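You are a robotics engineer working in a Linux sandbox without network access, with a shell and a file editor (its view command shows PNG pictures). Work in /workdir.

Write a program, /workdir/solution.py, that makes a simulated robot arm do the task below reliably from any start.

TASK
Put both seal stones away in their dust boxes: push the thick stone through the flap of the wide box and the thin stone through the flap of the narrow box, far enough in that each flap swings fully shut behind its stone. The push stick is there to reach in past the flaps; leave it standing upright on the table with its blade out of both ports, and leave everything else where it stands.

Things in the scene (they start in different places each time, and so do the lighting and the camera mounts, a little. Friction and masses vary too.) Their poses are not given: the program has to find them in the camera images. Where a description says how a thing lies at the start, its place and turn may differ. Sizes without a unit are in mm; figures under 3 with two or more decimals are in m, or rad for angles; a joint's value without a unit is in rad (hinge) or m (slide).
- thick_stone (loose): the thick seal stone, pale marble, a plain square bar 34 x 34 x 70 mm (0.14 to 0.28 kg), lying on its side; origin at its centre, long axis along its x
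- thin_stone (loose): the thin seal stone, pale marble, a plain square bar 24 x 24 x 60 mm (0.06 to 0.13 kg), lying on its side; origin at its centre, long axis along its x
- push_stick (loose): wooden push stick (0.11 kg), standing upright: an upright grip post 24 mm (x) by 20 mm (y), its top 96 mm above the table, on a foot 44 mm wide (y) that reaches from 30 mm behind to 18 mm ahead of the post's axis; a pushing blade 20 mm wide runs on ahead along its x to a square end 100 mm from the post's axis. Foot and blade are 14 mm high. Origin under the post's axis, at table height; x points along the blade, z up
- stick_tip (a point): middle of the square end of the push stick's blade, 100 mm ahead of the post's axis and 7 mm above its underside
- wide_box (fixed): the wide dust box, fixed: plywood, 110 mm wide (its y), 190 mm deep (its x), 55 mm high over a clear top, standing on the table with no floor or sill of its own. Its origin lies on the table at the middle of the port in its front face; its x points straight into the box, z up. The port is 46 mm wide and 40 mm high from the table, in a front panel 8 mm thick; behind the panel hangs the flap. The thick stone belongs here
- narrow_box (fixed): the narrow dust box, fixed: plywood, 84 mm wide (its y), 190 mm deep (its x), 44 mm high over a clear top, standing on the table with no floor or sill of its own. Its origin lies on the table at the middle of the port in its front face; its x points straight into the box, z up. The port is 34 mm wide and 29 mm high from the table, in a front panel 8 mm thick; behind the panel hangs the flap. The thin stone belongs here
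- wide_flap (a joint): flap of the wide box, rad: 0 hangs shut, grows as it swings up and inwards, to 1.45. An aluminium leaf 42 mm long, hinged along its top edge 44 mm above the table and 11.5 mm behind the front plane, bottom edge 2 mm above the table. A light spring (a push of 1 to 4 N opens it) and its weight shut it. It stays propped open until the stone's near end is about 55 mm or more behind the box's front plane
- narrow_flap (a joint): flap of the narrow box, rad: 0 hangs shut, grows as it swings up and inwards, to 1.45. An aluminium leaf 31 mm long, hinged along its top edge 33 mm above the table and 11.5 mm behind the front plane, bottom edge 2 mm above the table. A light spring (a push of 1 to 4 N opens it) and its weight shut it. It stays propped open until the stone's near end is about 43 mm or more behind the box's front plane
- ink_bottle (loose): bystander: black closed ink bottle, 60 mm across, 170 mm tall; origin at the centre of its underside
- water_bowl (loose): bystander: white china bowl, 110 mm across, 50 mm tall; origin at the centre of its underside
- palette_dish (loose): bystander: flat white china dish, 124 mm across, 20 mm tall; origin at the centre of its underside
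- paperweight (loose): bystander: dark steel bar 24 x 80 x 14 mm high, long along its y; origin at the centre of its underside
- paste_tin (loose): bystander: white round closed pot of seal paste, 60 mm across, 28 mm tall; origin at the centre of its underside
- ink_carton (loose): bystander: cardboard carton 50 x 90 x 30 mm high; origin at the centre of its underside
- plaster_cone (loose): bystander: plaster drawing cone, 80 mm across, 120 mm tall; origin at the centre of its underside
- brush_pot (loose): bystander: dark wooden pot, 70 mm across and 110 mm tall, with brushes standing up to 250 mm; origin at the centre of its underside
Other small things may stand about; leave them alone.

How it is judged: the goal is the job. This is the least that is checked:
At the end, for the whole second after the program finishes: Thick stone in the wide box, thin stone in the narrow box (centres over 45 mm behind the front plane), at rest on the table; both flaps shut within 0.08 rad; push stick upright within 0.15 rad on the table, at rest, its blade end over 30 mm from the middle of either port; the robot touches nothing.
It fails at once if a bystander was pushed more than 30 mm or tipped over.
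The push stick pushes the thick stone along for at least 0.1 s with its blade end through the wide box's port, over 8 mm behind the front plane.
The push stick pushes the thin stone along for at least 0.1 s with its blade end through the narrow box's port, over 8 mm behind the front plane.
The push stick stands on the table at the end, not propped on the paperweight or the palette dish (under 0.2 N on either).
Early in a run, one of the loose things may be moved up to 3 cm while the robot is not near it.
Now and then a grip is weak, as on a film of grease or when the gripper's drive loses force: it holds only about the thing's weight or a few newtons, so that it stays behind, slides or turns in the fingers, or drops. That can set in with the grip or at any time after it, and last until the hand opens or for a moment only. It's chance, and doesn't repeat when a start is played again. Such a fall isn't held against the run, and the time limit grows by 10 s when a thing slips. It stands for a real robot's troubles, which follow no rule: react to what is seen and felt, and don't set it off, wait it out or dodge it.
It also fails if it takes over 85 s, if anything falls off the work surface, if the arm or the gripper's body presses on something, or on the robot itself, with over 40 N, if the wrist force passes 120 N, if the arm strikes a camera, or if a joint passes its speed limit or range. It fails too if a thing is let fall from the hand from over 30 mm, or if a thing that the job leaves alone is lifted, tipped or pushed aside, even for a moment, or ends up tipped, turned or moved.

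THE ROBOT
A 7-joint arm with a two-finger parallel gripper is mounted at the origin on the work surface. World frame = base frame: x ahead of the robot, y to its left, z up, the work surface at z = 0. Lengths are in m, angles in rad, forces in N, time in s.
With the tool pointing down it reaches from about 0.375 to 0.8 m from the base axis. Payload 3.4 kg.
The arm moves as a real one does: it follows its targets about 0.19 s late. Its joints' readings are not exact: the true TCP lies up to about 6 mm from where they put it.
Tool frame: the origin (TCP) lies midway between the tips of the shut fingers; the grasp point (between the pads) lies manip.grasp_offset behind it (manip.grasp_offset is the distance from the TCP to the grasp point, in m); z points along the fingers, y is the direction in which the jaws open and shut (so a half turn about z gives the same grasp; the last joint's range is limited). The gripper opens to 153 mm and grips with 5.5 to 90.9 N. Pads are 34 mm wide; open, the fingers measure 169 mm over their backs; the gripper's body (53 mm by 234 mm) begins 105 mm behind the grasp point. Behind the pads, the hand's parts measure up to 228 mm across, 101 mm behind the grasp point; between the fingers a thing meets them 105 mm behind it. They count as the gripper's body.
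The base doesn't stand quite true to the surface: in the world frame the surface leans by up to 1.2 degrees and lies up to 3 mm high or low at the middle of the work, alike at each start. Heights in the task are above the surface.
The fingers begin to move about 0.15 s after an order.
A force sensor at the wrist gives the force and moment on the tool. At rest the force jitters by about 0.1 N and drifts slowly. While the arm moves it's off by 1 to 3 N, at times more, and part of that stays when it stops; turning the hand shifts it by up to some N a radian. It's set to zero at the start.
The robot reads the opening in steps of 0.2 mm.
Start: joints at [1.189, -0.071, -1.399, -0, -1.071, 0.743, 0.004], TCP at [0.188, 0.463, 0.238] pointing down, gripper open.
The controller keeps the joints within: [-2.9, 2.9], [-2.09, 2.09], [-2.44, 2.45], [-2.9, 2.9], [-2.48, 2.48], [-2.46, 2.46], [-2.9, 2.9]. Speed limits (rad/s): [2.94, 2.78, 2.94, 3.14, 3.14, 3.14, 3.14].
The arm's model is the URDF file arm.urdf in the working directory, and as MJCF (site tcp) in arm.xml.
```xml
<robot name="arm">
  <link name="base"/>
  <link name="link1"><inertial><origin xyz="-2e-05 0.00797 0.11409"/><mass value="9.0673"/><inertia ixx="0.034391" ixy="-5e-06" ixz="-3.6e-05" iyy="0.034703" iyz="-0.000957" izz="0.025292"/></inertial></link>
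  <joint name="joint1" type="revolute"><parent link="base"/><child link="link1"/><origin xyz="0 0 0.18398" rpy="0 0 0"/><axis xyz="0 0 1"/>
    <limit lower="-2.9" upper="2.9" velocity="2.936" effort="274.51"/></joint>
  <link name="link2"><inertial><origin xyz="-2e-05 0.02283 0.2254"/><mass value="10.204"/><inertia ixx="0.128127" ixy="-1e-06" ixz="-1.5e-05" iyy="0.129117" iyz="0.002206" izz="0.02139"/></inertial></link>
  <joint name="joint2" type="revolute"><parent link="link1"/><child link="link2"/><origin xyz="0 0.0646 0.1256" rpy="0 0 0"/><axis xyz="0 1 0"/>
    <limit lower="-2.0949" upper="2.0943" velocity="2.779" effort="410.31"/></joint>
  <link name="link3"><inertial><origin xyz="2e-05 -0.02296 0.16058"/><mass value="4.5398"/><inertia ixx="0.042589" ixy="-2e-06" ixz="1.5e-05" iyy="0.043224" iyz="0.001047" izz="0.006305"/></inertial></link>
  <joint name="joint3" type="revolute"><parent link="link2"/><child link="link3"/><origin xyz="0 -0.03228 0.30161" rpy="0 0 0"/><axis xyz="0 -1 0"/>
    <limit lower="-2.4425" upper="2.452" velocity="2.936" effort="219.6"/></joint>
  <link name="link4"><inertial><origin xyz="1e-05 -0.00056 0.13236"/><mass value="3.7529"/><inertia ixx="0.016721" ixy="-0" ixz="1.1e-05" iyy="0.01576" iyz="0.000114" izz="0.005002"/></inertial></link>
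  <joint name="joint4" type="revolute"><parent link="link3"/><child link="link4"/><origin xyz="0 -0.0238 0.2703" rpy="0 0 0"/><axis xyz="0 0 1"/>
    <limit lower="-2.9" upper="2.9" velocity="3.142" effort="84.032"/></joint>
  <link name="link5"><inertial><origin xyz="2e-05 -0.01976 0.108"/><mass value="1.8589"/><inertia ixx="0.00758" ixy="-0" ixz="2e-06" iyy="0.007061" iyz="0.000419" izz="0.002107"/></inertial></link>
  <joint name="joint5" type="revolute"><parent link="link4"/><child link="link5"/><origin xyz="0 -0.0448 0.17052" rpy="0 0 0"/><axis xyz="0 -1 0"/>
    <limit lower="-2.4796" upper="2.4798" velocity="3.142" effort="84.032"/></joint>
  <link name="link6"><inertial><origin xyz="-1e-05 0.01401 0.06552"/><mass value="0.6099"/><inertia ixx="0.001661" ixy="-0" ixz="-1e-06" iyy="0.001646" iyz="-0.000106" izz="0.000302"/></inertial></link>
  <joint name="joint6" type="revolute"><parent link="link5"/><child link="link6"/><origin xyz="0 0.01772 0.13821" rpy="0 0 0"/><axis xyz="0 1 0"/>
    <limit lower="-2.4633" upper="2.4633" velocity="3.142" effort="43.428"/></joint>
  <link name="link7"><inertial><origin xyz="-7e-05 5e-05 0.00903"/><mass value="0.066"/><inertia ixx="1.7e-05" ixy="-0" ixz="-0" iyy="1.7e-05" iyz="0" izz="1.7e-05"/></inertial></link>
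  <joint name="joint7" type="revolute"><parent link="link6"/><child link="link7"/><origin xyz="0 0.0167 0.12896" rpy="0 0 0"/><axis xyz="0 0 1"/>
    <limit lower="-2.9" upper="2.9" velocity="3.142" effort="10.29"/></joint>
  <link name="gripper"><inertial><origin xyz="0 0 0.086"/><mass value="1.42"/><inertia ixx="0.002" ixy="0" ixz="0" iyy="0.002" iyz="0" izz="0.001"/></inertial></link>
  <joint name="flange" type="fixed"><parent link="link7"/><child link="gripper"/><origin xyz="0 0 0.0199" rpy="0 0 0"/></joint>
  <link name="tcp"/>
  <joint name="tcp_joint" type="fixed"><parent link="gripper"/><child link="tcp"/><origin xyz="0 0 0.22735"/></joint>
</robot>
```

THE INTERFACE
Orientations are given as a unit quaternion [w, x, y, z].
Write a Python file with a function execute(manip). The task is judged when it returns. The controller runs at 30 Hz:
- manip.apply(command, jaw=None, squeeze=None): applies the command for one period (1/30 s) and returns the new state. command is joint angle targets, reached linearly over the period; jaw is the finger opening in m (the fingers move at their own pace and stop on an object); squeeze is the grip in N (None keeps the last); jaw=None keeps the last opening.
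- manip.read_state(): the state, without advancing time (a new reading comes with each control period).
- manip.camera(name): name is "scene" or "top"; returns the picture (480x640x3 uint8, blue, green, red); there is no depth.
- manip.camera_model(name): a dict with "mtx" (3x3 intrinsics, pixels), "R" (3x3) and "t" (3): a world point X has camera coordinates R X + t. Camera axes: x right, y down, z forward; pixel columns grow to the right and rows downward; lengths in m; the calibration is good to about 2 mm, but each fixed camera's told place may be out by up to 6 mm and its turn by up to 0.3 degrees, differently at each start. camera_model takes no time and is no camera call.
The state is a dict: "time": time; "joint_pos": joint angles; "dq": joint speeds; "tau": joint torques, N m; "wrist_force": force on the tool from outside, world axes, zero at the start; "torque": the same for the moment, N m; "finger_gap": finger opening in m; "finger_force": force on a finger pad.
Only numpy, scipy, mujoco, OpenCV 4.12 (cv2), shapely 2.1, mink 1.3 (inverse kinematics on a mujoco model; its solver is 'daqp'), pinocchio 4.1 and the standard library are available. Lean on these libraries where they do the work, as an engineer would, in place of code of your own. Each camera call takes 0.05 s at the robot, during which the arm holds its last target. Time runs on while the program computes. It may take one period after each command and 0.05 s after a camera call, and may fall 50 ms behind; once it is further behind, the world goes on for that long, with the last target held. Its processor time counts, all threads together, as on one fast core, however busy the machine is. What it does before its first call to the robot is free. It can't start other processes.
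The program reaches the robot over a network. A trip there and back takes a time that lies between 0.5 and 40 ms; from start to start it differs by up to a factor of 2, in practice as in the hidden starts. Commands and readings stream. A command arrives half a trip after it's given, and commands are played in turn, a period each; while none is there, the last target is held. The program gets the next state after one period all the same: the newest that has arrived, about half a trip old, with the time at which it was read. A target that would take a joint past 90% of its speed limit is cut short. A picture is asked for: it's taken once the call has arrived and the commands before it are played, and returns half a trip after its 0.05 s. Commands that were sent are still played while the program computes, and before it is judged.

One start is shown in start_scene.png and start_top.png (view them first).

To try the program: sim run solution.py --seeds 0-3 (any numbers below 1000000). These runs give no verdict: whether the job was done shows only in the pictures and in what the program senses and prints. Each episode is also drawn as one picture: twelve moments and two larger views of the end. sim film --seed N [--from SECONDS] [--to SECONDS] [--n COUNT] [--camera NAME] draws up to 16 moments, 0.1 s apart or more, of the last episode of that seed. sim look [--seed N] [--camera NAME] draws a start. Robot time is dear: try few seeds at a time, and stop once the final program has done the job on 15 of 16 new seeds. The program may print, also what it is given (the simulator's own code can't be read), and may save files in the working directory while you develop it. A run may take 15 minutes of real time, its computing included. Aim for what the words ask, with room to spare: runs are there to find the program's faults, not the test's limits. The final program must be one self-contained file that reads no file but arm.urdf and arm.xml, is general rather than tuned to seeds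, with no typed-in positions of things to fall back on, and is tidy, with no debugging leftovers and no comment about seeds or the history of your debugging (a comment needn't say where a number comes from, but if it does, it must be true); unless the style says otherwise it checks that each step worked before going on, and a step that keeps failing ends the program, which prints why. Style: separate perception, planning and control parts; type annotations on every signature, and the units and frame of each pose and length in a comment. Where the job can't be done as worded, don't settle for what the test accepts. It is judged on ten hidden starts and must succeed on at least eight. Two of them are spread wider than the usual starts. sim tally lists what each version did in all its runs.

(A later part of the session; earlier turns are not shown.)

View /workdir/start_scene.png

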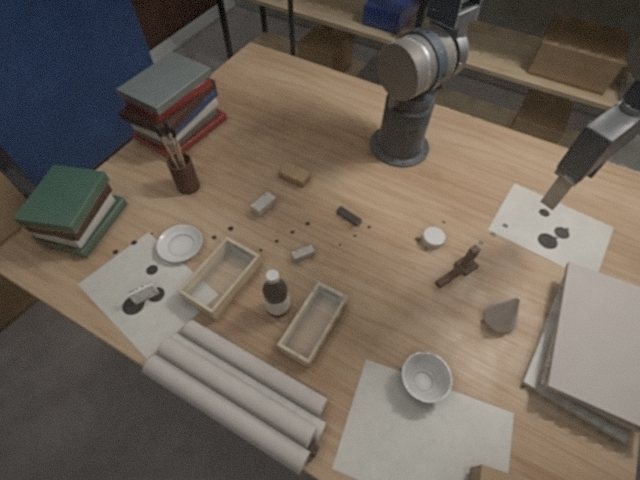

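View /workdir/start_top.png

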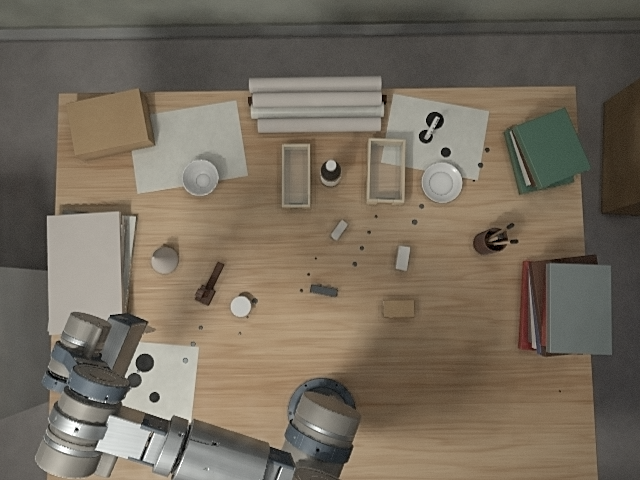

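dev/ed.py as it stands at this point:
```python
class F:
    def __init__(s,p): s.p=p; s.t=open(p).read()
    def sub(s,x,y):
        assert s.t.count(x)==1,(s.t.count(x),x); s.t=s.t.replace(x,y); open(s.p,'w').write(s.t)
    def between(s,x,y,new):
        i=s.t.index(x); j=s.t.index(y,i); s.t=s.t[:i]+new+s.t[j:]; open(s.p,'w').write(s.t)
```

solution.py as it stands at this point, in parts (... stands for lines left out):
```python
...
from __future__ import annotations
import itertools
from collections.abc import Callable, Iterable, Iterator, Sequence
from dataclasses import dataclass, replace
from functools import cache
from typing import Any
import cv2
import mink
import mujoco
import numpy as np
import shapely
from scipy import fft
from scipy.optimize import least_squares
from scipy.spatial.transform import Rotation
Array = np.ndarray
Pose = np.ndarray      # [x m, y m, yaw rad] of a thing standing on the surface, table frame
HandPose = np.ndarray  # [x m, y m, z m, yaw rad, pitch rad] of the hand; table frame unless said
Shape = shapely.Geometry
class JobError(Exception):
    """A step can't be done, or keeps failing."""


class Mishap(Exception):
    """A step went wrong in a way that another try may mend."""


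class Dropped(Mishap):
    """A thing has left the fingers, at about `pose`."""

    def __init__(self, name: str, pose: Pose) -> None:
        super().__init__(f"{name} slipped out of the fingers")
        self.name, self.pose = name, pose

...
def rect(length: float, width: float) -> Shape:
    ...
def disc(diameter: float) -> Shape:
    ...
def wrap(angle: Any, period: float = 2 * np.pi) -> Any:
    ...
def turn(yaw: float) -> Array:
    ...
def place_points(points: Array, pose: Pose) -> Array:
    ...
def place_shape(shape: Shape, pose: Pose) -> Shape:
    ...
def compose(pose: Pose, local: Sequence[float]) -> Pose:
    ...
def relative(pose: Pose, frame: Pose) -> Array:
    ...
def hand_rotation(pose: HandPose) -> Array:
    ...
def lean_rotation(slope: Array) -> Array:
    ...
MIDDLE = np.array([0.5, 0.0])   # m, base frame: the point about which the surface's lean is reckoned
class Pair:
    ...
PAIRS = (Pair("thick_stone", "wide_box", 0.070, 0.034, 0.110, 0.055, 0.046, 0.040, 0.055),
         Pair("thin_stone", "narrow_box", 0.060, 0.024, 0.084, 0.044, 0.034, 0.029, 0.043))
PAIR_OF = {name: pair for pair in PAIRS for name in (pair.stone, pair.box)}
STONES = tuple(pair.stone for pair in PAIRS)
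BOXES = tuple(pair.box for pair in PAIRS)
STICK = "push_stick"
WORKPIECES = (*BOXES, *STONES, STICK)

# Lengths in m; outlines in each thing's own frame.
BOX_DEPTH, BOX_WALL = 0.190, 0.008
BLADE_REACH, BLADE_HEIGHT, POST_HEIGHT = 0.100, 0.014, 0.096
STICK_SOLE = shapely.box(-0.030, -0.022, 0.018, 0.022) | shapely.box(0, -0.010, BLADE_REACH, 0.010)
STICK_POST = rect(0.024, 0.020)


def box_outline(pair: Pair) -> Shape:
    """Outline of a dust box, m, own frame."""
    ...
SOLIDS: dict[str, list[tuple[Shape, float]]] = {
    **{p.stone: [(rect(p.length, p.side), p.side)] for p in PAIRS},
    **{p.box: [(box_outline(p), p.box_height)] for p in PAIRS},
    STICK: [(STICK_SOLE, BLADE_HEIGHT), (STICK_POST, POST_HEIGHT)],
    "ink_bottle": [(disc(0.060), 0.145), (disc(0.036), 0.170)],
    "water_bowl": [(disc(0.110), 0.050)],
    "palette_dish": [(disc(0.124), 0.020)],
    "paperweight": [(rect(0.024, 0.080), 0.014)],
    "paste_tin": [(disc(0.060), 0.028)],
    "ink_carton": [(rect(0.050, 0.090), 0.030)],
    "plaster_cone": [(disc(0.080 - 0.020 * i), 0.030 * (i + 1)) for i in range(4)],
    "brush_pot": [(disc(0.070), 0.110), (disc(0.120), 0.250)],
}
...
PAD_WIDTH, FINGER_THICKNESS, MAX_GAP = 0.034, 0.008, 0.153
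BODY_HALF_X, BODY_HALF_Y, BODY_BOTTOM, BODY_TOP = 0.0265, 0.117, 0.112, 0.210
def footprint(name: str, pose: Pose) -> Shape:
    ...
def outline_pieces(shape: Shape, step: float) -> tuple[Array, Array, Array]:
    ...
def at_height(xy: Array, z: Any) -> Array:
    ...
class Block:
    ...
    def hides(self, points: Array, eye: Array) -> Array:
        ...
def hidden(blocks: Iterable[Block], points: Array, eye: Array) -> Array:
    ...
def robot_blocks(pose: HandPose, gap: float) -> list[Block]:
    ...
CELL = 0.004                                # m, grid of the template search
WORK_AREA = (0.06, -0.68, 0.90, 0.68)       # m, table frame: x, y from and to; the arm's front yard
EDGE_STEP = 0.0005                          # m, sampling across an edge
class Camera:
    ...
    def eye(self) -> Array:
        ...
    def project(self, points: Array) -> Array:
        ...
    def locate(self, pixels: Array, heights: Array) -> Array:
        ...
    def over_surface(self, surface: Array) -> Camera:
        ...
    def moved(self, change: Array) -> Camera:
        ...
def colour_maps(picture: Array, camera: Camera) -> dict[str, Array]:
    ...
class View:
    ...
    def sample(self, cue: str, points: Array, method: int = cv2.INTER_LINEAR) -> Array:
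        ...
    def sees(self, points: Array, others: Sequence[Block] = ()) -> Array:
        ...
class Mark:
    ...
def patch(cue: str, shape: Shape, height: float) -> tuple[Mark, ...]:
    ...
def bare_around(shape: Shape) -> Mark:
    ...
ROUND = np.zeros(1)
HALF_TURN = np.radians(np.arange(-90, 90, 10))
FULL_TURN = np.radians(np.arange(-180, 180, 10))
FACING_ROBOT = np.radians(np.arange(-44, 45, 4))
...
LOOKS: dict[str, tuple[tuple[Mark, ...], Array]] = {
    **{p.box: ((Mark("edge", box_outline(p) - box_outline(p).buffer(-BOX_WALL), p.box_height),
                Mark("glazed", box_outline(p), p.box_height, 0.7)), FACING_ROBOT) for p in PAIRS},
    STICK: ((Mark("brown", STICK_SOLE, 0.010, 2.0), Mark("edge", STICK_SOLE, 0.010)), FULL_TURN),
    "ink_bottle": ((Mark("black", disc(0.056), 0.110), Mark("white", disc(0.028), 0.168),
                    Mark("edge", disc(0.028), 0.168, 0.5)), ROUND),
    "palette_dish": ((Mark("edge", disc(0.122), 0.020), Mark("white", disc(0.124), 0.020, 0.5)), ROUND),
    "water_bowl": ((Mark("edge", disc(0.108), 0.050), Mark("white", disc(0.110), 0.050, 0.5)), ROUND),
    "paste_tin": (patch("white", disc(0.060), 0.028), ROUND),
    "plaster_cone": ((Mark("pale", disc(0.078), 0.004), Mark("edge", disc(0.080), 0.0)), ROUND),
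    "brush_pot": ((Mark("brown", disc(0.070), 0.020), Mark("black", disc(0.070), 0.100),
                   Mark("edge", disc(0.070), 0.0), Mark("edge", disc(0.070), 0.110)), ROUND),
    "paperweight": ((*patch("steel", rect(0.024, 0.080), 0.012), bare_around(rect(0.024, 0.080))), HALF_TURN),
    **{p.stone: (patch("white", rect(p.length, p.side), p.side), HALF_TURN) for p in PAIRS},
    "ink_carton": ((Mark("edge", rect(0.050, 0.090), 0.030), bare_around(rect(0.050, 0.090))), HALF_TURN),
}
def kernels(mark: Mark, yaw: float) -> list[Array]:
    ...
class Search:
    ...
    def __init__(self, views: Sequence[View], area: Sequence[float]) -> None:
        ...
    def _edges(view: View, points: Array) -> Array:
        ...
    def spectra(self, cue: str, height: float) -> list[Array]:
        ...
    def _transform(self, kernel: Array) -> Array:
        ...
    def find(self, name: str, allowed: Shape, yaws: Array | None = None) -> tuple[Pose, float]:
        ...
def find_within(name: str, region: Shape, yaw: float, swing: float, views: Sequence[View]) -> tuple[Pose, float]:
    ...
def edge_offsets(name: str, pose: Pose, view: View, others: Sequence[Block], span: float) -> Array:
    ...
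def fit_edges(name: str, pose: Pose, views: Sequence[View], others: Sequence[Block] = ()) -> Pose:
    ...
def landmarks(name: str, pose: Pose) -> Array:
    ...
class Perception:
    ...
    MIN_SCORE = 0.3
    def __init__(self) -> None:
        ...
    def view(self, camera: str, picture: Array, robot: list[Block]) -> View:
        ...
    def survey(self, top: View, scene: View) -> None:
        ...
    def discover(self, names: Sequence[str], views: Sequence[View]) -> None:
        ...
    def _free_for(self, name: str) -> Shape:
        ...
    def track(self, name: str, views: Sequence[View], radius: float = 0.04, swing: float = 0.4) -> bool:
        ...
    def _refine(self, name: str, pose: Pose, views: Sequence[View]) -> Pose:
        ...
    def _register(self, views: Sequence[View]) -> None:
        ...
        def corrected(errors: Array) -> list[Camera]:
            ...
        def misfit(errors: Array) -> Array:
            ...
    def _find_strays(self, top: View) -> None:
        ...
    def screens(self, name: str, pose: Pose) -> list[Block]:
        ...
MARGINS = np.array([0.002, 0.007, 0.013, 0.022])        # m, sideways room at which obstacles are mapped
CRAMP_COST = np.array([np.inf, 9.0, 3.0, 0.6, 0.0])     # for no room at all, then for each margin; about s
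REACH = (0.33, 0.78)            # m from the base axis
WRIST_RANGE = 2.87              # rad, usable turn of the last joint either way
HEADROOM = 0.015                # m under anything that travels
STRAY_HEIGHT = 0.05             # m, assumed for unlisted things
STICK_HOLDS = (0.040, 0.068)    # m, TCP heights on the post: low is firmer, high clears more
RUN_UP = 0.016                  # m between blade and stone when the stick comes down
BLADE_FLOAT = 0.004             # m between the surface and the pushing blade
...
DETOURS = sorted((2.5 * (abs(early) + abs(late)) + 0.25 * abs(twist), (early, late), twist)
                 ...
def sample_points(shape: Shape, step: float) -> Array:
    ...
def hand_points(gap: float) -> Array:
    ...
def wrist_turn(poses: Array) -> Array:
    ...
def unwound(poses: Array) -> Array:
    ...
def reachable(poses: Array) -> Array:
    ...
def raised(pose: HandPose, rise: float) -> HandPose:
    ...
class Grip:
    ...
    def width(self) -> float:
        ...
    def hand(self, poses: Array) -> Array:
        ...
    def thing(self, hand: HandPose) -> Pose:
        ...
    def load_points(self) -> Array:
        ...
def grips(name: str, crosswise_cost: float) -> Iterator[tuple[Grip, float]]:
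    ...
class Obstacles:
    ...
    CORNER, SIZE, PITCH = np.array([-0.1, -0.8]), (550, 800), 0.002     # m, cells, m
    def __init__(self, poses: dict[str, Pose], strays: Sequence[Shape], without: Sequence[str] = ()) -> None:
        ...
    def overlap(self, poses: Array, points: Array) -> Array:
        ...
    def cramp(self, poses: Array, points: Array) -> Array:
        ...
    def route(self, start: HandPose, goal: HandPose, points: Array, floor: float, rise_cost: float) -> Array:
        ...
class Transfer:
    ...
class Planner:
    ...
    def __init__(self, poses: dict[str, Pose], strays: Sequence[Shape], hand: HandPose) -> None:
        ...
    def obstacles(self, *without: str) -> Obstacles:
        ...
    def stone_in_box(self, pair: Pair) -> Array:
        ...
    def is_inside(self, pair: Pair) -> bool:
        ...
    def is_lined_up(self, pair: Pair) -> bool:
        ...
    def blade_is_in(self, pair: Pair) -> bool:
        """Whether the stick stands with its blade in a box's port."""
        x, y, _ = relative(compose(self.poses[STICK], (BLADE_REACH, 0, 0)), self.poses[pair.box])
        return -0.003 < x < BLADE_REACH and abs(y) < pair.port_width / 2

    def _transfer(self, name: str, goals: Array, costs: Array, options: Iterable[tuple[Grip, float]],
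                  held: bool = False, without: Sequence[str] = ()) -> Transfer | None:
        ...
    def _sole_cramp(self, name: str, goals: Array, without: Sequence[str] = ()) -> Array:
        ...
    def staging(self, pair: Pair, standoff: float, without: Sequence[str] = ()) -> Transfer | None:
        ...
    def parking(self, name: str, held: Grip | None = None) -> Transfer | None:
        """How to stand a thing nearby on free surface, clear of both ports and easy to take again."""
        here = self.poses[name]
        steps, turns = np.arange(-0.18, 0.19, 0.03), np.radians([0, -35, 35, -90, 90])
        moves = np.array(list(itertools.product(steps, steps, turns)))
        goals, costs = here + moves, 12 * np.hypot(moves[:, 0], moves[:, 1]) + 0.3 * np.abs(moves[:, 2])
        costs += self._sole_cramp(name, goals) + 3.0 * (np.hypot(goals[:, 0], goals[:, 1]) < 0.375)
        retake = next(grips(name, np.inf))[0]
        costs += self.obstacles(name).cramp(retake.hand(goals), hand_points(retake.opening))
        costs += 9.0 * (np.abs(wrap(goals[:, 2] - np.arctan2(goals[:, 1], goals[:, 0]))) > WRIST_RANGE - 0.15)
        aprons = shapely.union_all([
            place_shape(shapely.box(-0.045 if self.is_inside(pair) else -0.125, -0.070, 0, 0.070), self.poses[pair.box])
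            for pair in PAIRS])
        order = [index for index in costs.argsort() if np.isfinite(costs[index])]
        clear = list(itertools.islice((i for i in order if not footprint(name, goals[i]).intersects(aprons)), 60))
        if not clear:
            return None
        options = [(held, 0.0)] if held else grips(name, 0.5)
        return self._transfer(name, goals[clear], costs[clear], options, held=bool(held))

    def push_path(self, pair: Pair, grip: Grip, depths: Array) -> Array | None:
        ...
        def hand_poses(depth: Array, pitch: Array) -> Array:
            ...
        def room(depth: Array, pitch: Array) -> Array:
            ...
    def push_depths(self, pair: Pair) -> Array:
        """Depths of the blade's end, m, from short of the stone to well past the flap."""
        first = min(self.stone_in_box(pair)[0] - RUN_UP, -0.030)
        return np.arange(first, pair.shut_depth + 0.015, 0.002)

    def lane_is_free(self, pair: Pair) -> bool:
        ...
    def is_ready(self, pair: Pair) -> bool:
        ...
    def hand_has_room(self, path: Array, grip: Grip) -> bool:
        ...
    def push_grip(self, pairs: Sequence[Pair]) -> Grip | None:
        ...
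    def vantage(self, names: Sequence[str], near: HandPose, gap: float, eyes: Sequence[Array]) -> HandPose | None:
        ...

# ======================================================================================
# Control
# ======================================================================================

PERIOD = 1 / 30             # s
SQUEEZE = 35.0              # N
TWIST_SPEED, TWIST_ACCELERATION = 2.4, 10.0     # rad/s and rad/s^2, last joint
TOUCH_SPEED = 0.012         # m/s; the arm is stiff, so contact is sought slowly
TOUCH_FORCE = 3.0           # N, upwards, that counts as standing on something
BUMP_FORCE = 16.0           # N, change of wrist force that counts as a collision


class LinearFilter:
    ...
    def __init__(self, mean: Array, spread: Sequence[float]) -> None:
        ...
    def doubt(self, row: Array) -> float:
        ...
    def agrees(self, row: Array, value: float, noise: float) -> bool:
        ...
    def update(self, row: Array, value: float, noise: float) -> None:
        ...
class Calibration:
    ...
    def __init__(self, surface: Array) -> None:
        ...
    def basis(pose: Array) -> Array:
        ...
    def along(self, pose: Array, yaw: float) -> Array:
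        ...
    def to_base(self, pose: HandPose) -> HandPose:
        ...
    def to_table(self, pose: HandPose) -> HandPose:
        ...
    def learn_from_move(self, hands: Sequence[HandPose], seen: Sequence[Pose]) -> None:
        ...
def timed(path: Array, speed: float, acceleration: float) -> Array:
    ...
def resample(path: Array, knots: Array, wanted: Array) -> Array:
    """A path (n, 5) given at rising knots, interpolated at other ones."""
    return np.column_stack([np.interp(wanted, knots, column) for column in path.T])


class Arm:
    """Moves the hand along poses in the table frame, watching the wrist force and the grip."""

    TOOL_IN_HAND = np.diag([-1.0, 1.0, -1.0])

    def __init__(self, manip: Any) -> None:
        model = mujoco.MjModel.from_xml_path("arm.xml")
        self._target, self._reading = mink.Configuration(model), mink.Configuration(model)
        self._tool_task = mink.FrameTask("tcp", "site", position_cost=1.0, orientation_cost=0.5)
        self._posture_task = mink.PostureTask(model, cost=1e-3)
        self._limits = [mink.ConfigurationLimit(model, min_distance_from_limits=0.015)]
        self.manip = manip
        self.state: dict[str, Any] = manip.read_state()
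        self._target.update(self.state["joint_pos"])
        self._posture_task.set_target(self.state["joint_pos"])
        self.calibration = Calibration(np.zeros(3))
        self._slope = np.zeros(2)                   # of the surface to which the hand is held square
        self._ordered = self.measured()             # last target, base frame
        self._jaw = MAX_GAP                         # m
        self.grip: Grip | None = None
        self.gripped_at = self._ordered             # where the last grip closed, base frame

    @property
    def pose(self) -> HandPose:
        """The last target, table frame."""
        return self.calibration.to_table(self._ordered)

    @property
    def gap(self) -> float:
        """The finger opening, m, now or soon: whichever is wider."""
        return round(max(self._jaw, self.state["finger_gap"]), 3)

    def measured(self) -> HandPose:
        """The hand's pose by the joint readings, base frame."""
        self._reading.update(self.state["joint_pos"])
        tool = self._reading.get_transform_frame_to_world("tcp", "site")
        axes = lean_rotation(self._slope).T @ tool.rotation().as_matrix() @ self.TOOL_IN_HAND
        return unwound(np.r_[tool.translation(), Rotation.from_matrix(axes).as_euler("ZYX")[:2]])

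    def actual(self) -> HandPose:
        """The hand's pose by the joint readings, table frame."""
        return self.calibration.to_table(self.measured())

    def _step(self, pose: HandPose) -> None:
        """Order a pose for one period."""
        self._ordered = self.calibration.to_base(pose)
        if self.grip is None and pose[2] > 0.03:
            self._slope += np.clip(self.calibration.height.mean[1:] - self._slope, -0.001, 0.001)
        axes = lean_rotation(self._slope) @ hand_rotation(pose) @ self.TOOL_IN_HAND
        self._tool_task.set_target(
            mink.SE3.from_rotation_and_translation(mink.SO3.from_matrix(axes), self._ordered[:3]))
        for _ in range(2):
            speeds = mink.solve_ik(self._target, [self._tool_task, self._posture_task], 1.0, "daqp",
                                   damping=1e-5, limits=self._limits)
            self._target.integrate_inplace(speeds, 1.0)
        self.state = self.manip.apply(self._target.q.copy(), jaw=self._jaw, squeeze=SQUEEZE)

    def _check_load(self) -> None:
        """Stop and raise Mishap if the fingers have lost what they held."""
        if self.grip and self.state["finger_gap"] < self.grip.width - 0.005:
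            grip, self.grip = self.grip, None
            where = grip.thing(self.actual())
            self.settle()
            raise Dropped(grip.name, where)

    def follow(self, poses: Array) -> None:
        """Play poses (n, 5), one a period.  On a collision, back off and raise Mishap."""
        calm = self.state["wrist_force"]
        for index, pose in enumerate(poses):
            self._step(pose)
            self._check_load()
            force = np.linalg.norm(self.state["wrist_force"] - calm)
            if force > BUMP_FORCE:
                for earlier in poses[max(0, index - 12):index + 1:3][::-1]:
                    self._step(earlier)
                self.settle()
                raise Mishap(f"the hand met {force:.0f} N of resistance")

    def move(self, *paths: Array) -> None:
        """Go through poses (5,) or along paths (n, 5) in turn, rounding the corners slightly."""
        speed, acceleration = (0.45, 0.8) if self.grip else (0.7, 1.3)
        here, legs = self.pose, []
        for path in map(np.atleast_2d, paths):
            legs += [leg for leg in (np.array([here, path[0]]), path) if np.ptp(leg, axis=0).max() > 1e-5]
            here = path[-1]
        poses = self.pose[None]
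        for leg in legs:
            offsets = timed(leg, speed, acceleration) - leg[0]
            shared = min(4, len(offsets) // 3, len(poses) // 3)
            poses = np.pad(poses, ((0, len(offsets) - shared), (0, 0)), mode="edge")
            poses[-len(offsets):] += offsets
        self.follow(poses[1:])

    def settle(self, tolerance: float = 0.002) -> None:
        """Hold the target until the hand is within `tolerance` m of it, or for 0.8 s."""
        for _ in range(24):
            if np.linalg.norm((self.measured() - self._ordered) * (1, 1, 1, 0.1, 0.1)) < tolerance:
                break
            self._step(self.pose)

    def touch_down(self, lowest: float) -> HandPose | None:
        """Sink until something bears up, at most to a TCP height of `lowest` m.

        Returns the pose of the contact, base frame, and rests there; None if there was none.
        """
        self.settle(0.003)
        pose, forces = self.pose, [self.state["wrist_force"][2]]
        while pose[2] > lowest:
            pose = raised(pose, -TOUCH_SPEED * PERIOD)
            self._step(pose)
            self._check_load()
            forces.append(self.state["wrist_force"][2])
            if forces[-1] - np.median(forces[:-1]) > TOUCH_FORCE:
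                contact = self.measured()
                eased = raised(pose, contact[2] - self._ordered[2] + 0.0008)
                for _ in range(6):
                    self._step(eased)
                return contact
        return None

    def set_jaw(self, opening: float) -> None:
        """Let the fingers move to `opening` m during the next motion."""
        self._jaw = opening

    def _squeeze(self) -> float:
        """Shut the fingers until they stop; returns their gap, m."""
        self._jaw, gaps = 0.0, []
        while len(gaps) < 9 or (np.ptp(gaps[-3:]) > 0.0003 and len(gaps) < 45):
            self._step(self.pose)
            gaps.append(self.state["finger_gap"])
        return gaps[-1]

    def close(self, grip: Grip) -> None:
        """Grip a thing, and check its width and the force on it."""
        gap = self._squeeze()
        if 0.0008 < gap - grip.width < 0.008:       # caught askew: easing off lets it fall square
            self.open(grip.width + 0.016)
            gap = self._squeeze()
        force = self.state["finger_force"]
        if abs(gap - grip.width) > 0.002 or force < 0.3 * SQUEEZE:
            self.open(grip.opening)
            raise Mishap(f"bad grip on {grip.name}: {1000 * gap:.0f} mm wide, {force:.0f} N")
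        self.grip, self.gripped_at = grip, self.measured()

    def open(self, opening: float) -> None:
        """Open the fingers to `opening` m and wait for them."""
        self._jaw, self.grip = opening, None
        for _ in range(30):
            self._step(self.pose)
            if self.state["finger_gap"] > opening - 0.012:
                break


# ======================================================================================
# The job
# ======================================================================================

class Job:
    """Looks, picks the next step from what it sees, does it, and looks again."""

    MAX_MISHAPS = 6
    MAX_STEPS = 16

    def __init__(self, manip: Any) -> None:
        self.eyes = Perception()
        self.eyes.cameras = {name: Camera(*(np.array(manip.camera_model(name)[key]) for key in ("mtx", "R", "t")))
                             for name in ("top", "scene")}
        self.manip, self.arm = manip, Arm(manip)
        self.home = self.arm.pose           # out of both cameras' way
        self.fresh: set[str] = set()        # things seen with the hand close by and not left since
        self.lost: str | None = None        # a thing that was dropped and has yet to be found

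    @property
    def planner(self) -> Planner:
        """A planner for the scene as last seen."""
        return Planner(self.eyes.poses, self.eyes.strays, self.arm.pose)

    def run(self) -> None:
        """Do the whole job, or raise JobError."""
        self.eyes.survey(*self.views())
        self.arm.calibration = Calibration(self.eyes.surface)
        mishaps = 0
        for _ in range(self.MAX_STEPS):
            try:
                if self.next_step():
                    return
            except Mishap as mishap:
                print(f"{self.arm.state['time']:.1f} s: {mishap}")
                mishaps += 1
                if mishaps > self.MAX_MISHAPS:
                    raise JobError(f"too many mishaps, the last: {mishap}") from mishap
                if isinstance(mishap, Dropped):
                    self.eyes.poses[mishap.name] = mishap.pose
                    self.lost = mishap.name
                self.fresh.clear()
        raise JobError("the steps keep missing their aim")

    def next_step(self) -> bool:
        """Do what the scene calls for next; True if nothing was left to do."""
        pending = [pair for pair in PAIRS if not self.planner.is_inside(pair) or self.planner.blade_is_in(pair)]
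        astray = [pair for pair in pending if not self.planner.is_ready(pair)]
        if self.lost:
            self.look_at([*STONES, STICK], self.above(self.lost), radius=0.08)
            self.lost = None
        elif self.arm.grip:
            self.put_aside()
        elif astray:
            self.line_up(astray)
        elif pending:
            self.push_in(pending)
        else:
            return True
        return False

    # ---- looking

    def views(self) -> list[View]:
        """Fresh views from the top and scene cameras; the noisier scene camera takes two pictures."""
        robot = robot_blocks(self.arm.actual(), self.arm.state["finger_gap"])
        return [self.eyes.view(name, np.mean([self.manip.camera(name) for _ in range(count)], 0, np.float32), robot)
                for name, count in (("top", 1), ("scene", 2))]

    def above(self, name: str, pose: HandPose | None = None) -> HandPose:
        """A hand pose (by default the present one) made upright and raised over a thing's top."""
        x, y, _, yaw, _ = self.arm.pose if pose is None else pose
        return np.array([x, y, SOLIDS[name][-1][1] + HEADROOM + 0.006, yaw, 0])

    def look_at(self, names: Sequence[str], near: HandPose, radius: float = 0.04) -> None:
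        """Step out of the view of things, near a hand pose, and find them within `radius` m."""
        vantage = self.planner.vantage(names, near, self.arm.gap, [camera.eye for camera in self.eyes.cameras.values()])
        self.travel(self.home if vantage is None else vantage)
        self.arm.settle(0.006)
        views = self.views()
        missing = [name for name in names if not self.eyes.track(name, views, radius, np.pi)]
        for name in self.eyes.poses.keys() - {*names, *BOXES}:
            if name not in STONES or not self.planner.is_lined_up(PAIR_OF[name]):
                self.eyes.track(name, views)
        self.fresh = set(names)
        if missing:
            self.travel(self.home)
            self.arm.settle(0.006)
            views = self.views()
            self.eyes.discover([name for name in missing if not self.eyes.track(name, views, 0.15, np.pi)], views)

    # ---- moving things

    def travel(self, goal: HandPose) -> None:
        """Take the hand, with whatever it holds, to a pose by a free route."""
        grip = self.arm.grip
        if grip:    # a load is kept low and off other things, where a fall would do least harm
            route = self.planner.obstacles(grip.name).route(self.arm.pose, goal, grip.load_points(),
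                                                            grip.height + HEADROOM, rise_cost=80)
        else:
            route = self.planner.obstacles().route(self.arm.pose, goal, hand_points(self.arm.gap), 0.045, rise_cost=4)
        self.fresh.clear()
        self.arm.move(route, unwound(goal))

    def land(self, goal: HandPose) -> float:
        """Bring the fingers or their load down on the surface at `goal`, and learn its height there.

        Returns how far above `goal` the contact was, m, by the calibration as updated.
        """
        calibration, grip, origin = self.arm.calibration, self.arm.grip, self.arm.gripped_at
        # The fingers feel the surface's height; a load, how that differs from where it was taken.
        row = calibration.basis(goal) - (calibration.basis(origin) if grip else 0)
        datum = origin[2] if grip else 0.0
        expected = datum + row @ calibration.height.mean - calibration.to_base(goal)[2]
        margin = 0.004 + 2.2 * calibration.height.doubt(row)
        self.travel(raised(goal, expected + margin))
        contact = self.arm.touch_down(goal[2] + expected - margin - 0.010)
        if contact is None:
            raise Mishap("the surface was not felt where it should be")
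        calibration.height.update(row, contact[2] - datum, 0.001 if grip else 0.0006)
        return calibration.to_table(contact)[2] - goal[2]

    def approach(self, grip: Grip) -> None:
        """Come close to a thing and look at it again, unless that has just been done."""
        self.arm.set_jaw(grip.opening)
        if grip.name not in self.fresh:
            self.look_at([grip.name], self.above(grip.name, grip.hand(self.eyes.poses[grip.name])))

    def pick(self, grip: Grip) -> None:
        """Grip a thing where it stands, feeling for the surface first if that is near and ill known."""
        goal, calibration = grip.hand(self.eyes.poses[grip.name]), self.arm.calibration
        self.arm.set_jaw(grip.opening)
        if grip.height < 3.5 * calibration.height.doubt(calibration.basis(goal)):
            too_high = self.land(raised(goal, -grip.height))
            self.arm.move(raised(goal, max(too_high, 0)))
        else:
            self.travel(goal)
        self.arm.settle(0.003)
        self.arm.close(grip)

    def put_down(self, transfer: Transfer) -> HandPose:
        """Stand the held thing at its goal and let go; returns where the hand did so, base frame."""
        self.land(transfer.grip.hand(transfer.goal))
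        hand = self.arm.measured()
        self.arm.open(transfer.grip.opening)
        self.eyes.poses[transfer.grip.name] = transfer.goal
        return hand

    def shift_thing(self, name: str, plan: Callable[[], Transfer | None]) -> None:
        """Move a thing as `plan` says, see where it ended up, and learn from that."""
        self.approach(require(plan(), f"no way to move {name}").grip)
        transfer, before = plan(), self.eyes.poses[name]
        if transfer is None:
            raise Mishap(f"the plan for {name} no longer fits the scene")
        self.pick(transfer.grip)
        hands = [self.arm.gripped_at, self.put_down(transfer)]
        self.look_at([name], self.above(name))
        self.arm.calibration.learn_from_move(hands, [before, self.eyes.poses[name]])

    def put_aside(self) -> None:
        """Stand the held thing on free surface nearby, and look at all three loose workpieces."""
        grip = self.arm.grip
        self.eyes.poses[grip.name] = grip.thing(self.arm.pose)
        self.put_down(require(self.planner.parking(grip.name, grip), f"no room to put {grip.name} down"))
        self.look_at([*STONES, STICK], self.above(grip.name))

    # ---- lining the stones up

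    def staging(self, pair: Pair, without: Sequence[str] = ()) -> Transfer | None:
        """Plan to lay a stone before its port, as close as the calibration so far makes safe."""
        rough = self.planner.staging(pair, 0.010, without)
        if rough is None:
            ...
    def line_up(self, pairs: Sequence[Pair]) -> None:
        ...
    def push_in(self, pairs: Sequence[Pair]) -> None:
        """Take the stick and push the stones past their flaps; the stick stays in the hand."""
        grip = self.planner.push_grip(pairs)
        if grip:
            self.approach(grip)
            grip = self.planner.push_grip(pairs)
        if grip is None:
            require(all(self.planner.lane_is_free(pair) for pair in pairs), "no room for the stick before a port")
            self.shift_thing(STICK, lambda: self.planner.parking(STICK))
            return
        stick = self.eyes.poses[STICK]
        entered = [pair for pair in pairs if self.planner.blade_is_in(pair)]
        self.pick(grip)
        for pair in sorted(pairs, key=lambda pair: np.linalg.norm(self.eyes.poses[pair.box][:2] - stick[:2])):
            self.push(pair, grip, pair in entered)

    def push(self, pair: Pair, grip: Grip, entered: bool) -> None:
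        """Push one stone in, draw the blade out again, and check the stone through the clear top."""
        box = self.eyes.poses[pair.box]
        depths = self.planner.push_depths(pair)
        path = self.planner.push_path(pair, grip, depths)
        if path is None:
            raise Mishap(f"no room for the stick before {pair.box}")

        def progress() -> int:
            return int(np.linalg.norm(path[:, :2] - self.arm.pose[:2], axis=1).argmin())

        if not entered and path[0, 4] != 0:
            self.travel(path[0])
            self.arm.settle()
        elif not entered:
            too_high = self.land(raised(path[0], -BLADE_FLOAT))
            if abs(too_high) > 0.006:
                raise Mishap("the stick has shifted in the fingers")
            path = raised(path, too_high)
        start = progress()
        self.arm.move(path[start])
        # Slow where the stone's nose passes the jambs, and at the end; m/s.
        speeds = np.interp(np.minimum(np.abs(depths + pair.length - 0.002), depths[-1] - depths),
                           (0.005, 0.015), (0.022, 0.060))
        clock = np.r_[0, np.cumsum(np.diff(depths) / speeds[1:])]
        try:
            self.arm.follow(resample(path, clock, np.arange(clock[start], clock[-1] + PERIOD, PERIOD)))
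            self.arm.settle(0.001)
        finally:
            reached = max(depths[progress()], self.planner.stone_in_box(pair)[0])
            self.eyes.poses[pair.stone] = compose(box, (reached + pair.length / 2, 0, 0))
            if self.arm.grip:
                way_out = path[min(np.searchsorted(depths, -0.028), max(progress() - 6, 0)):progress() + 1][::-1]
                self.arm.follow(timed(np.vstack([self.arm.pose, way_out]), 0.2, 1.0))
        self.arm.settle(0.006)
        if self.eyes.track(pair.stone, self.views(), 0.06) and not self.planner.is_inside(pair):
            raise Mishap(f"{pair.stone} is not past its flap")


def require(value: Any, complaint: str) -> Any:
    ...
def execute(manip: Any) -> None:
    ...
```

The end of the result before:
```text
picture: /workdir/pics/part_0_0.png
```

```bash
cd /workdir; python - <<'E'
import sys; sys.path.insert(0,'dev')
from ed import F
a,b,c,d,e=[F('src/'+n+'.py') for n in('a_common','b_perception','c_planning','d_control','e_job')]
a.sub("class Dropped(Mishap):",'''class Slipping(Mishap):
    """The grip has gone weak, so the thing may have slid or turned in the fingers."""


class Dropped(Mishap):''')
d.between("    def _check_load","    def follow",'''    def _check_load(self) -> None:
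        """Stop and raise Mishap if the fingers have lost their load or, once a grip, their force."""
        grip, force = self.grip, self.state["finger_force"]
        if grip is None:
            return
        if self.state["finger_gap"] < grip.width - 0.005:
            self.grip, where = None, grip.thing(self.actual())
            self.settle()
            raise Dropped(grip.name, where)
        self._weak_periods += force < WEAK_SQUEEZE
        if force < WEAK_SQUEEZE and self._weak_periods == 3:
            self.settle(0.004)
            raise Slipping(f"the grip on {grip.name} fell to {force:.0f} N")

''')
d.sub("TWIST_SPEED, TWIST_ACCELERATION = ","WEAK_SQUEEZE = 0.6 * SQUEEZE\nTWIST_SPEED, TWIST_ACCELERATION = ")
d.sub("        self.grip: Grip | None = None\n","        self._weak_periods = 0                      # of the present grip\n        self.grip: Grip | None = None\n")
d.sub("force < 0.3 * SQUEEZE","force < WEAK_SQUEEZE")
d.sub("self.grip, self.gripped_at = grip, self.measured()","self.grip, self.gripped_at, self._weak_periods = grip, self.measured(), 0")
e.sub("        self.lost: str | None = None        # a thing that was dropped and has yet to be found\n","")
e.between("        mishaps = 0\n","    # ---- looking",'''        mishaps: list[Mishap] = []
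        upset = False
        for _ in range(self.MAX_STEPS):
            try:
                if upset:
                    self.recover(mishaps[-1])
                    upset = False
                elif self.next_step():
                    return
            except Mishap as mishap:
                print(f"{self.arm.state['time']:.1f} s: {mishap}")
                mishaps.append(mishap)
                upset = True
                if len(mishaps) > self.MAX_MISHAPS:
                    raise JobError(f"too many mishaps, the last: {mishap}") from mishap
        raise JobError("the steps keep missing their aim")

    def next_step(self) -> bool:
        """Do what the scene calls for next; True if nothing was left to do."""
        planner = self.planner
        pending = [pair for pair in PAIRS if not planner.is_inside(pair) or planner.blade_is_in(pair)]
        astray = [pair for pair in pending if not planner.is_ready(pair)]
        if astray and not any(planner.blade_is_in(pair) for pair in pending):
            self.line_up(astray)
        elif pending:
            self.push_in([pair for pair in pending if pair not in astray])
        elif not planner.stick_is_clear():
            self.shift_thing(STICK, lambda: self.planner.parking(STICK))
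        else:
            return True
        return False

    def recover(self, mishap: Mishap) -> None:
        """Set down whatever is in the hand, gently and close by, and see how everything now lies."""
        grip = self.arm.grip
        if isinstance(mishap, Dropped):
            self.eyes.poses[mishap.name] = mishap.pose
        elif grip:
            self.eyes.poses[grip.name] = grip.thing(self.arm.pose)
            tipped = abs(self.arm.pose[4]) > 0.02
            if tipped and isinstance(mishap, Slipping):     # a weak grip would drag it over what is below
                self.arm.open(grip.width + 0.020)
                self.arm.close(grip)
            if tipped or not self.planner.can_set_down(grip):
                goal = require(self.planner.parking(grip.name, grip), f"no room to put {grip.name} down").goal
                self.travel(raised(grip.hand(goal), 2 * HEADROOM))
                self.eyes.poses[grip.name] = goal
            self.arm.touch_down(grip.height)
            self.arm.open(grip.width + 0.028)
        self.look_at([*STONES, STICK], self.above(STICK), radius=0.08)

''')
e.sub("MAX_STEPS = 16","MAX_STEPS = 20")
e.between("    def put_aside","    # ---- lining","")
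e.sub("past their flaps; the stick stays in the hand.","past their flaps, then stand it aside and look at the result.")
e.sub('"""Take the stick and push the stones','"""Take the stick, push the stones')
e.sub('''        for pair in sorted(pairs, key=lambda pair: np.linalg.norm(self.eyes.poses[pair.box][:2] - stick[:2])):
            self.push(pair, grip, pair in entered)
''','''        for pair in sorted(pairs, key=lambda pair: np.linalg.norm(self.eyes.poses[pair.box][:2] - stick[:2])):
            self.push(pair, grip, pair in entered)
        self.eyes.poses[STICK] = grip.thing(self.arm.pose)
        self.put_down(require(self.planner.parking(STICK, grip), "no room to put the stick down"))
        self.look_at([*STONES, STICK], self.above(STICK))
''')
e.between("        try:\n            self.arm.follow(resample","        self.arm.settle(0.006)\n        if self.eyes.track(pair.stone",'''        try:
            self.arm.follow(resample(path, clock, np.arange(clock[start], clock[-1] + PERIOD, PERIOD)))
            self.arm.settle(0.001)
        finally:
            reached = max(depths[progress()], self.planner.stone_in_box(pair)[0])
            self.eyes.poses[pair.stone] = compose(box, (reached + pair.length / 2, 0, 0))
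        self.arm.follow(timed(path[depths > -0.028][::-1], 0.2, 0.8))
''')
e.sub("self.views(), 0.06)","self.views())")
c.sub('''        x, y, _ = relative(compose(self.poses[STICK], (BLADE_REACH, 0, 0)), self.poses[pair.box])
        return -0.003 < x < BLADE_REACH and abs(y) < pair.port_width / 2
''','''        x, y, yaw = self._blade_end(pair)
        return -0.010 < x < BLADE_REACH and abs(y) < pair.port_width / 2 and abs(yaw) < 0.3

    def stick_is_clear(self) -> bool:
        """Whether the blade's end is well away from both ports."""
        return all(np.hypot(*self._blade_end(pair)[:2]) > 0.037 for pair in PAIRS)

    def _blade_end(self, pair: Pair) -> Array:
        """The blade's end as [x m, y m, yaw rad] in a box's frame."""
        return relative(compose(self.poses[STICK], (BLADE_REACH, 0, 0)), self.poses[pair.box])

    def can_set_down(self, grip: Grip) -> bool:
        """Whether the held thing is all but down, or has only free surface below it."""
        below = np.r_[self.hand[:2], grip.height, self.hand[3:]]
        return (self.hand[2] < grip.height + 0.010
                or self.obstacles(grip.name).overlap(below[None], grip.load_points())[0, 0] < 0)
''')
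c.sub("-0.045 if self.is_inside","-0.050 if self.is_inside")
c.sub("pair.shut_depth + 0.015, 0.002)","(pair.shut_depth + BLADE_LENGTH) / 2 + 0.001, 0.002)")
c.sub("from short of the stone to well past the flap.","from short of the stone to halfway between enough and its limit.")
a.sub("BLADE_REACH, BLADE_HEIGHT, POST_HEIGHT = 0.100, 0.014, 0.096","BLADE_REACH, BLADE_LENGTH, BLADE_HEIGHT, POST_HEIGHT = 0.100, 0.082, 0.014, 0.096")
E
sh dev/mk; time sim run dev/traced.py --seeds 0,1,8,14
```

```text
seed 0: ran (61.06 s, 1.58 s of it while the program computed)
  peaks (forces smoothed over 0.04 s; joint_speed as a share of its limit): {'wrist_N': 24.44, 'joint_speed': 0.72}
  printed:
      0.0-  4.0 look_at thin_stone [-260.1 -139.   -40.2]
      4.0-  7.2 land 0.0 at [ 420.2 -274.7] h [1.7 5.4 7.3]
      4.0-  8.0 pick thin_stone off 0 h 0.006 q 0 open 0.074 gap 23.9 F 35
      8.0- 11.0 land 0.1 at [ 595.2 -120.6] h [2.3 9.6 8.3]
     11.4- 12.7 look_at thin_stone [-74.   -4.4  -1.2]
      0.0- 12.7 shift_thing thin_stone slide [-1.5 -2.1 -1.1  3.8  2.1 -0. ]
     12.7- 14.9 pick thin_stone off 0 h 0.006 q 0 open 0.074 gap 23.9 F 35
    15.4 s: the grip on thin_stone fell to 17 N
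     16.7- 18.0 look_at thick_stone [ -96.1 -135.    88.9] thin_stone [-74.6  -4.7  -2. ] push_stick [514.1 348.  154.4]
     18.0- 20.3 pick thin_stone off 0 h 0.006 q 0 open 0.074 gap 23.9 F 35
     20.3- 21.9 land 0.5 at [ 603.  -119.9] h [2.3 9.7 8.2]
     22.3- 23.8 look_at thin_stone [-64.9  -0.1  -1.1]
     18.0- 23.8 shift_thing thin_stone slide [-1.5 -2.2 -1.1  3.8  2.1 -0.1]
          score push_stick 0.44 1
     23.8- 26.2 look_at thick_stone [ -96.2 -135.8   88.3]
     26.2- 29.2 land -0.1 at [462.2 138.3] h [ 0.7 14.3  1.6]
     26.2- 30.1 pick thick_stone off 0.009 h 0.006 q 0 open 0.084 gap 34.0 F 35
     30.1- 32.7 land -0.1 at [487.2 262.6] h [ 0.7 14.3  1.5]
          score push_stick 0.47 1
     33.1- 34.3 look_at thick_stone [-85.6   1.9   0. ]
     23.8- 34.3 shift_thing thick_stone slide [-1.5 -2.8 -1.1  3.2  3.3 -3.9]
     34.3- 35.7 look_at push_stick [514.  348.2 154.6]
     35.7- 38.1 pick push_stick off 0 h 0.04 q 0 open 0.070 gap 20.0 F 35
     38.1- 42.1 land -0.1 at [349.  290.1] h [ 0.8 15.9  1.3]
          score thick_stone 0.56 2
     38.1- 47.1 push thick_stone [71.1 -3.9 -0.6] pitch 0
          rise 28
     47.1- 51.3 land 0.3 at [ 457.7 -132.1] h [ 0.8 16.   1.1]
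          score thin_stone 0.53 2
     47.1- 55.8 push thin_stone [62.2 -1.5 -0.6] pitch 0
     55.8- 57.9 land 0.3 at [ 481.5 -127.6] h [ 0.8 16.   1.1]
          score thick_stone 0.61 2
          score thin_stone 0.54 2
     58.3- 59.5 look_at thick_stone [71.1 -3.9 -0.8] thin_stone [62.2 -1.5 -0.5] push_stick [ 481.3 -128.3    4.2]
    Done: both stones were seen past their flaps, and the stick standing clear of the ports.
    log 3691
seed 1: ran (58.93 s, 1.24 s of it while the program computed)
  peaks (forces smoothed over 0.04 s; joint_speed as a share of its limit): {'wrist_N': 25.09, 'joint_speed': 0.67}
  printed:
      0.0-  3.4 look_at thin_stone [ -71.1 -215.4    8.2]
      3.4-  6.8 land 0.0 at [461.2   8.9] h [0.1 2.9 3.6]
      3.4-  7.7 pick thin_stone off 0 h 0.006 q 0 open 0.074 gap 23.9 F 35
      7.7- 10.6 land -0.2 at [471.5 224.1] h [0.1 2.7 1.9]
     11.0- 12.3 look_at thin_stone [-67.4   0.5  -1.6]
      0.0- 12.3 shift_thing thin_stone slide [-0.1 -0.2 -3.3 -0.3  0.  -0.5]
     12.3- 14.8 look_at push_stick [ 406.5 -233.8  -87.1]
     14.8- 16.8 pick push_stick off 0 h 0.04 q 0 open 0.070 gap 20.0 F 35
     16.8- 19.1 land -0.1 at [ 376.5 -323.8] h [0.1 4.  2.3]
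     19.5- 21.3 look_at push_stick [ 375.1 -323.5  -87.1]
     12.3- 21.3 shift_thing push_stick slide [ 1.1 -0.5 -3.7 -0.4  0.1 -0.4]
     21.3- 24.2 look_at thick_stone [-121.   584.7   76.7]
     24.2- 27.1 land -0.1 at [323.9 353. ] h [ 0.3 11.6  0.2]
     24.2- 27.9 pick thick_stone off 0 h 0.006 q 2 open 0.084 gap 34.0 F 35
          rise 55
     27.9- 32.9 land 0.4 at [ 467.6 -215.2] h [ 0.4 11.5 -0.6]
     33.2- 34.5 look_at thick_stone [-80.1   0.6  -1.1]
     21.3- 34.5 shift_thing thick_stone slide [ 1.7  1.5 -3.2 -0.8  3.   0.8]
     34.5- 36.0 look_at push_stick [ 375.1 -323.5  -87. ]
     36.0- 38.8 pick push_stick off 0 h 0.04 q 0 open 0.070 gap 20.0 F 35
          rise 18
          score thick_stone 0.48 1
     38.8- 46.2 push thick_stone [65.1 -1.2 -1.4] pitch 26
          rise 24
          score thin_stone 0.47 2
     46.2- 53.8 push thin_stone [63.3  0.4 -0.9] pitch 16
     53.8- 56.0 land 2.0 at [353.2 257.3] h [ 0.5 14.7  0.7]
          score thick_stone 0.47 2
          score thin_stone 0.49 2
     56.4- 57.4 look_at thick_stone [65.7 -0.4 -0.8] thin_stone [63.   0.4 -1.2] push_stick [355.5 257.2  -2.4]
    Done: both stones were seen past their flaps, and the stick standing clear of the ports.
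    log 3819
seed 8: ran (68.98 s, 1.43 s of it while the program computed)
  peaks (forces smoothed over 0.04 s; joint_speed as a share of its limit): {'wrist_N': 22.92, 'joint_speed': 0.71}
  printed:
      0.0-  3.3 look_at thick_stone [-222.6 -286.     1.1]
      3.3-  6.5 land 0.0 at [489.1 -90.6] h [ 0.3 10.1 -7.2]
      3.3-  7.3 pick thick_stone off 0 h 0.006 q 0 open 0.084 gap 34.2 F 34
      7.3- 10.4 land 0.3 at [598.7 209.6] h [ 1.  16.7 -0.5]
     10.8- 12.4 look_at thick_stone [-77.3  -7.2  -1.4]
      0.0- 12.4 shift_thing thick_stone slide [-0.7 -2.  -5.3  6.3  1.3  2.5]
     12.4- 15.0 pick thick_stone off 0 h 0.006 q 0 open 0.084 gap 33.8 F 35
     15.0- 16.6 land 0.8 at [603.5 210.1] h [ 1.  16.7 -0.5]
     17.0- 18.6 look_at thick_stone [-76.    0.   -0.2]
     12.4- 18.6 shift_thing thick_stone slide [-0.7 -2.  -5.3  6.3  1.3  2.6]
     18.6- 20.3 look_at thin_stone [-230.9  454.5  -54.7]
     20.3- 23.0 land -0.0 at [402.6 223.3] h [ 0.9 17.4 -0.8]
     20.3- 23.9 pick thin_stone off 0 h 0.006 q 0 open 0.074 gap 23.9 F 35
     23.9- 27.6 land -0.5 at [ 527.5 -239.2] h [ 0.8 16.1 -0.2]
     28.0- 29.2 look_at thin_stone [-77.3  -0.6   0.7]
     18.6- 29.2 shift_thing thin_stone slide [-1.9 -1.9 -5.   6.5  0.7  1.3]
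     29.2- 31.4 look_at push_stick [ 462.  -374.9  157.4]
     31.4- 33.9 pick push_stick off 0 h 0.04 q 1 open 0.074 gap 23.8 F 35
    34.3 s: the grip on push_stick fell to 18 N
     35.5- 37.3 look_at thick_stone [-76.5  -0.    0. ] thin_stone [-77.3  -0.5   0.6] push_stick [ 462.8 -374.8  156.5]
     37.3- 40.0 pick push_stick off 0 h 0.04 q 1 open 0.074 gap 23.8 F 35
     40.0- 41.9 land 1.0 at [ 492.8 -344.8] h [ 0.8 16.2 -0.2]
     42.3- 43.9 look_at push_stick [ 493.6 -345.8 -169.4]
     37.3- 43.9 shift_thing push_stick slide [-2.2 -2.6 -4.1  6.4  2.2  0.9]
     43.9- 46.8 pick push_stick off 0 h 0.04 q 0 open 0.070 gap 20.0 F 35
          rise 18
          score thin_stone 0.48 1
     46.8- 54.8 push thin_stone [61.8 -3.5 -0.1] pitch 26
          rise 4
     54.8- 58.4 land 0.6 at [452.1 193. ] h [ 0.8 16.4  0.1]
          score thick_stone 0.46 2
     54.8- 63.2 push thick_stone [71.2 -0.6 -0.3] pitch 1
     63.2- 65.3 land 0.7 at [487.6 200.4] h [ 0.8 16.8  0.3]
          score thick_stone 0.45 2
          score thin_stone 0.61 2
     65.7- 67.5 look_at thick_stone [71.2 -0.6 -0.5] thin_stone [61.9 -2.7 -0.1] push_stick [491.  202.    5.9]
    Done: both stones were seen past their flaps, and the stick standing clear of the ports.
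    log 9387
seed 14: ran (47.27 s, 1.23 s of it while the program computed)
  peaks (forces smoothed over 0.04 s; joint_speed as a share of its limit): {'wrist_N': 19.81, 'joint_speed': 0.47}
  printed:
      0.0-  3.3 look_at thin_stone [ -74.9 -160.2  -12.3]
      3.3-  6.3 land 0.1 at [ 590.2 -117.2] h [2.2 6.6 4.7]
      3.3-  7.2 pick thin_stone off -0.009 h 0.006 q 0 open 0.074 gap 23.9 F 35
      7.2-  9.9 land -0.3 at [582.8  41. ] h [1.8 6.7 1.8]
     10.4- 11.7 look_at thin_stone [-67.5  -0.5   0.2]
      0.0- 11.7 shift_thing thin_stone slide [-0.2  0.1 -2.1  0.4  0.1  0.3]
     11.7- 13.4 look_at thick_stone [-195.8 -119.1   33.1]
     13.4- 16.4 land -0.0 at [ 491.6 -372.5] h [1.8 7.3 2.1]
     13.4- 17.3 pick thick_stone off 0 h 0.006 q 3 open 0.120 gap 69.9 F 35
     17.3- 19.7 land 0.3 at [ 550.3 -243.8] h [1.8 8.1 2.2]
     20.1- 21.3 look_at thick_stone [-121.5   -1.5   -1.4]
     11.7- 21.3 shift_thing thick_stone slide [ 1.9  0.4 -2.9  0.6  0.  -0. ]
     21.3- 24.8 look_at push_stick [448.5 391.6 127.7]
     24.8- 27.1 pick push_stick off 0 h 0.04 q 0 open 0.070 gap 20.0 F 35
          score thin_stone 0.53 2
     27.1- 33.7 push thin_stone [63.9 -1.6 -1.8] pitch 8
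          rise 6
          score thick_stone 0.44 2
     33.7- 42.0 push thick_stone [69.4 -3.3 -0.8] pitch 14
     42.0- 44.2 land 2.2 at [ 477.6 -249.9] h [ 0.9 13.1 -0.4]
          score thick_stone 0.44 2
          score thin_stone 0.54 2
     44.6- 45.7 look_at thick_stone [69.4 -3.3 -0.9] thin_stone [63.8 -1.6 -1.8] push_stick [ 477.9 -250.9    7.5]
    Done: both stones were seen past their flaps, and the stick standing clear of the ports.
    log 7861
seed 0 drawn, picture: /workdir/pics/film_41_0.png
seed 1 drawn, picture: /workdir/pics/film_41_1.png
seed 8 drawn, picture: /workdir/pics/film_41_8.png
seed 14 drawn, picture: /workdir/pics/film_41_14.png
4 run

real	1m49.519s
user	0m0.048s
sys	0m0.015s
```

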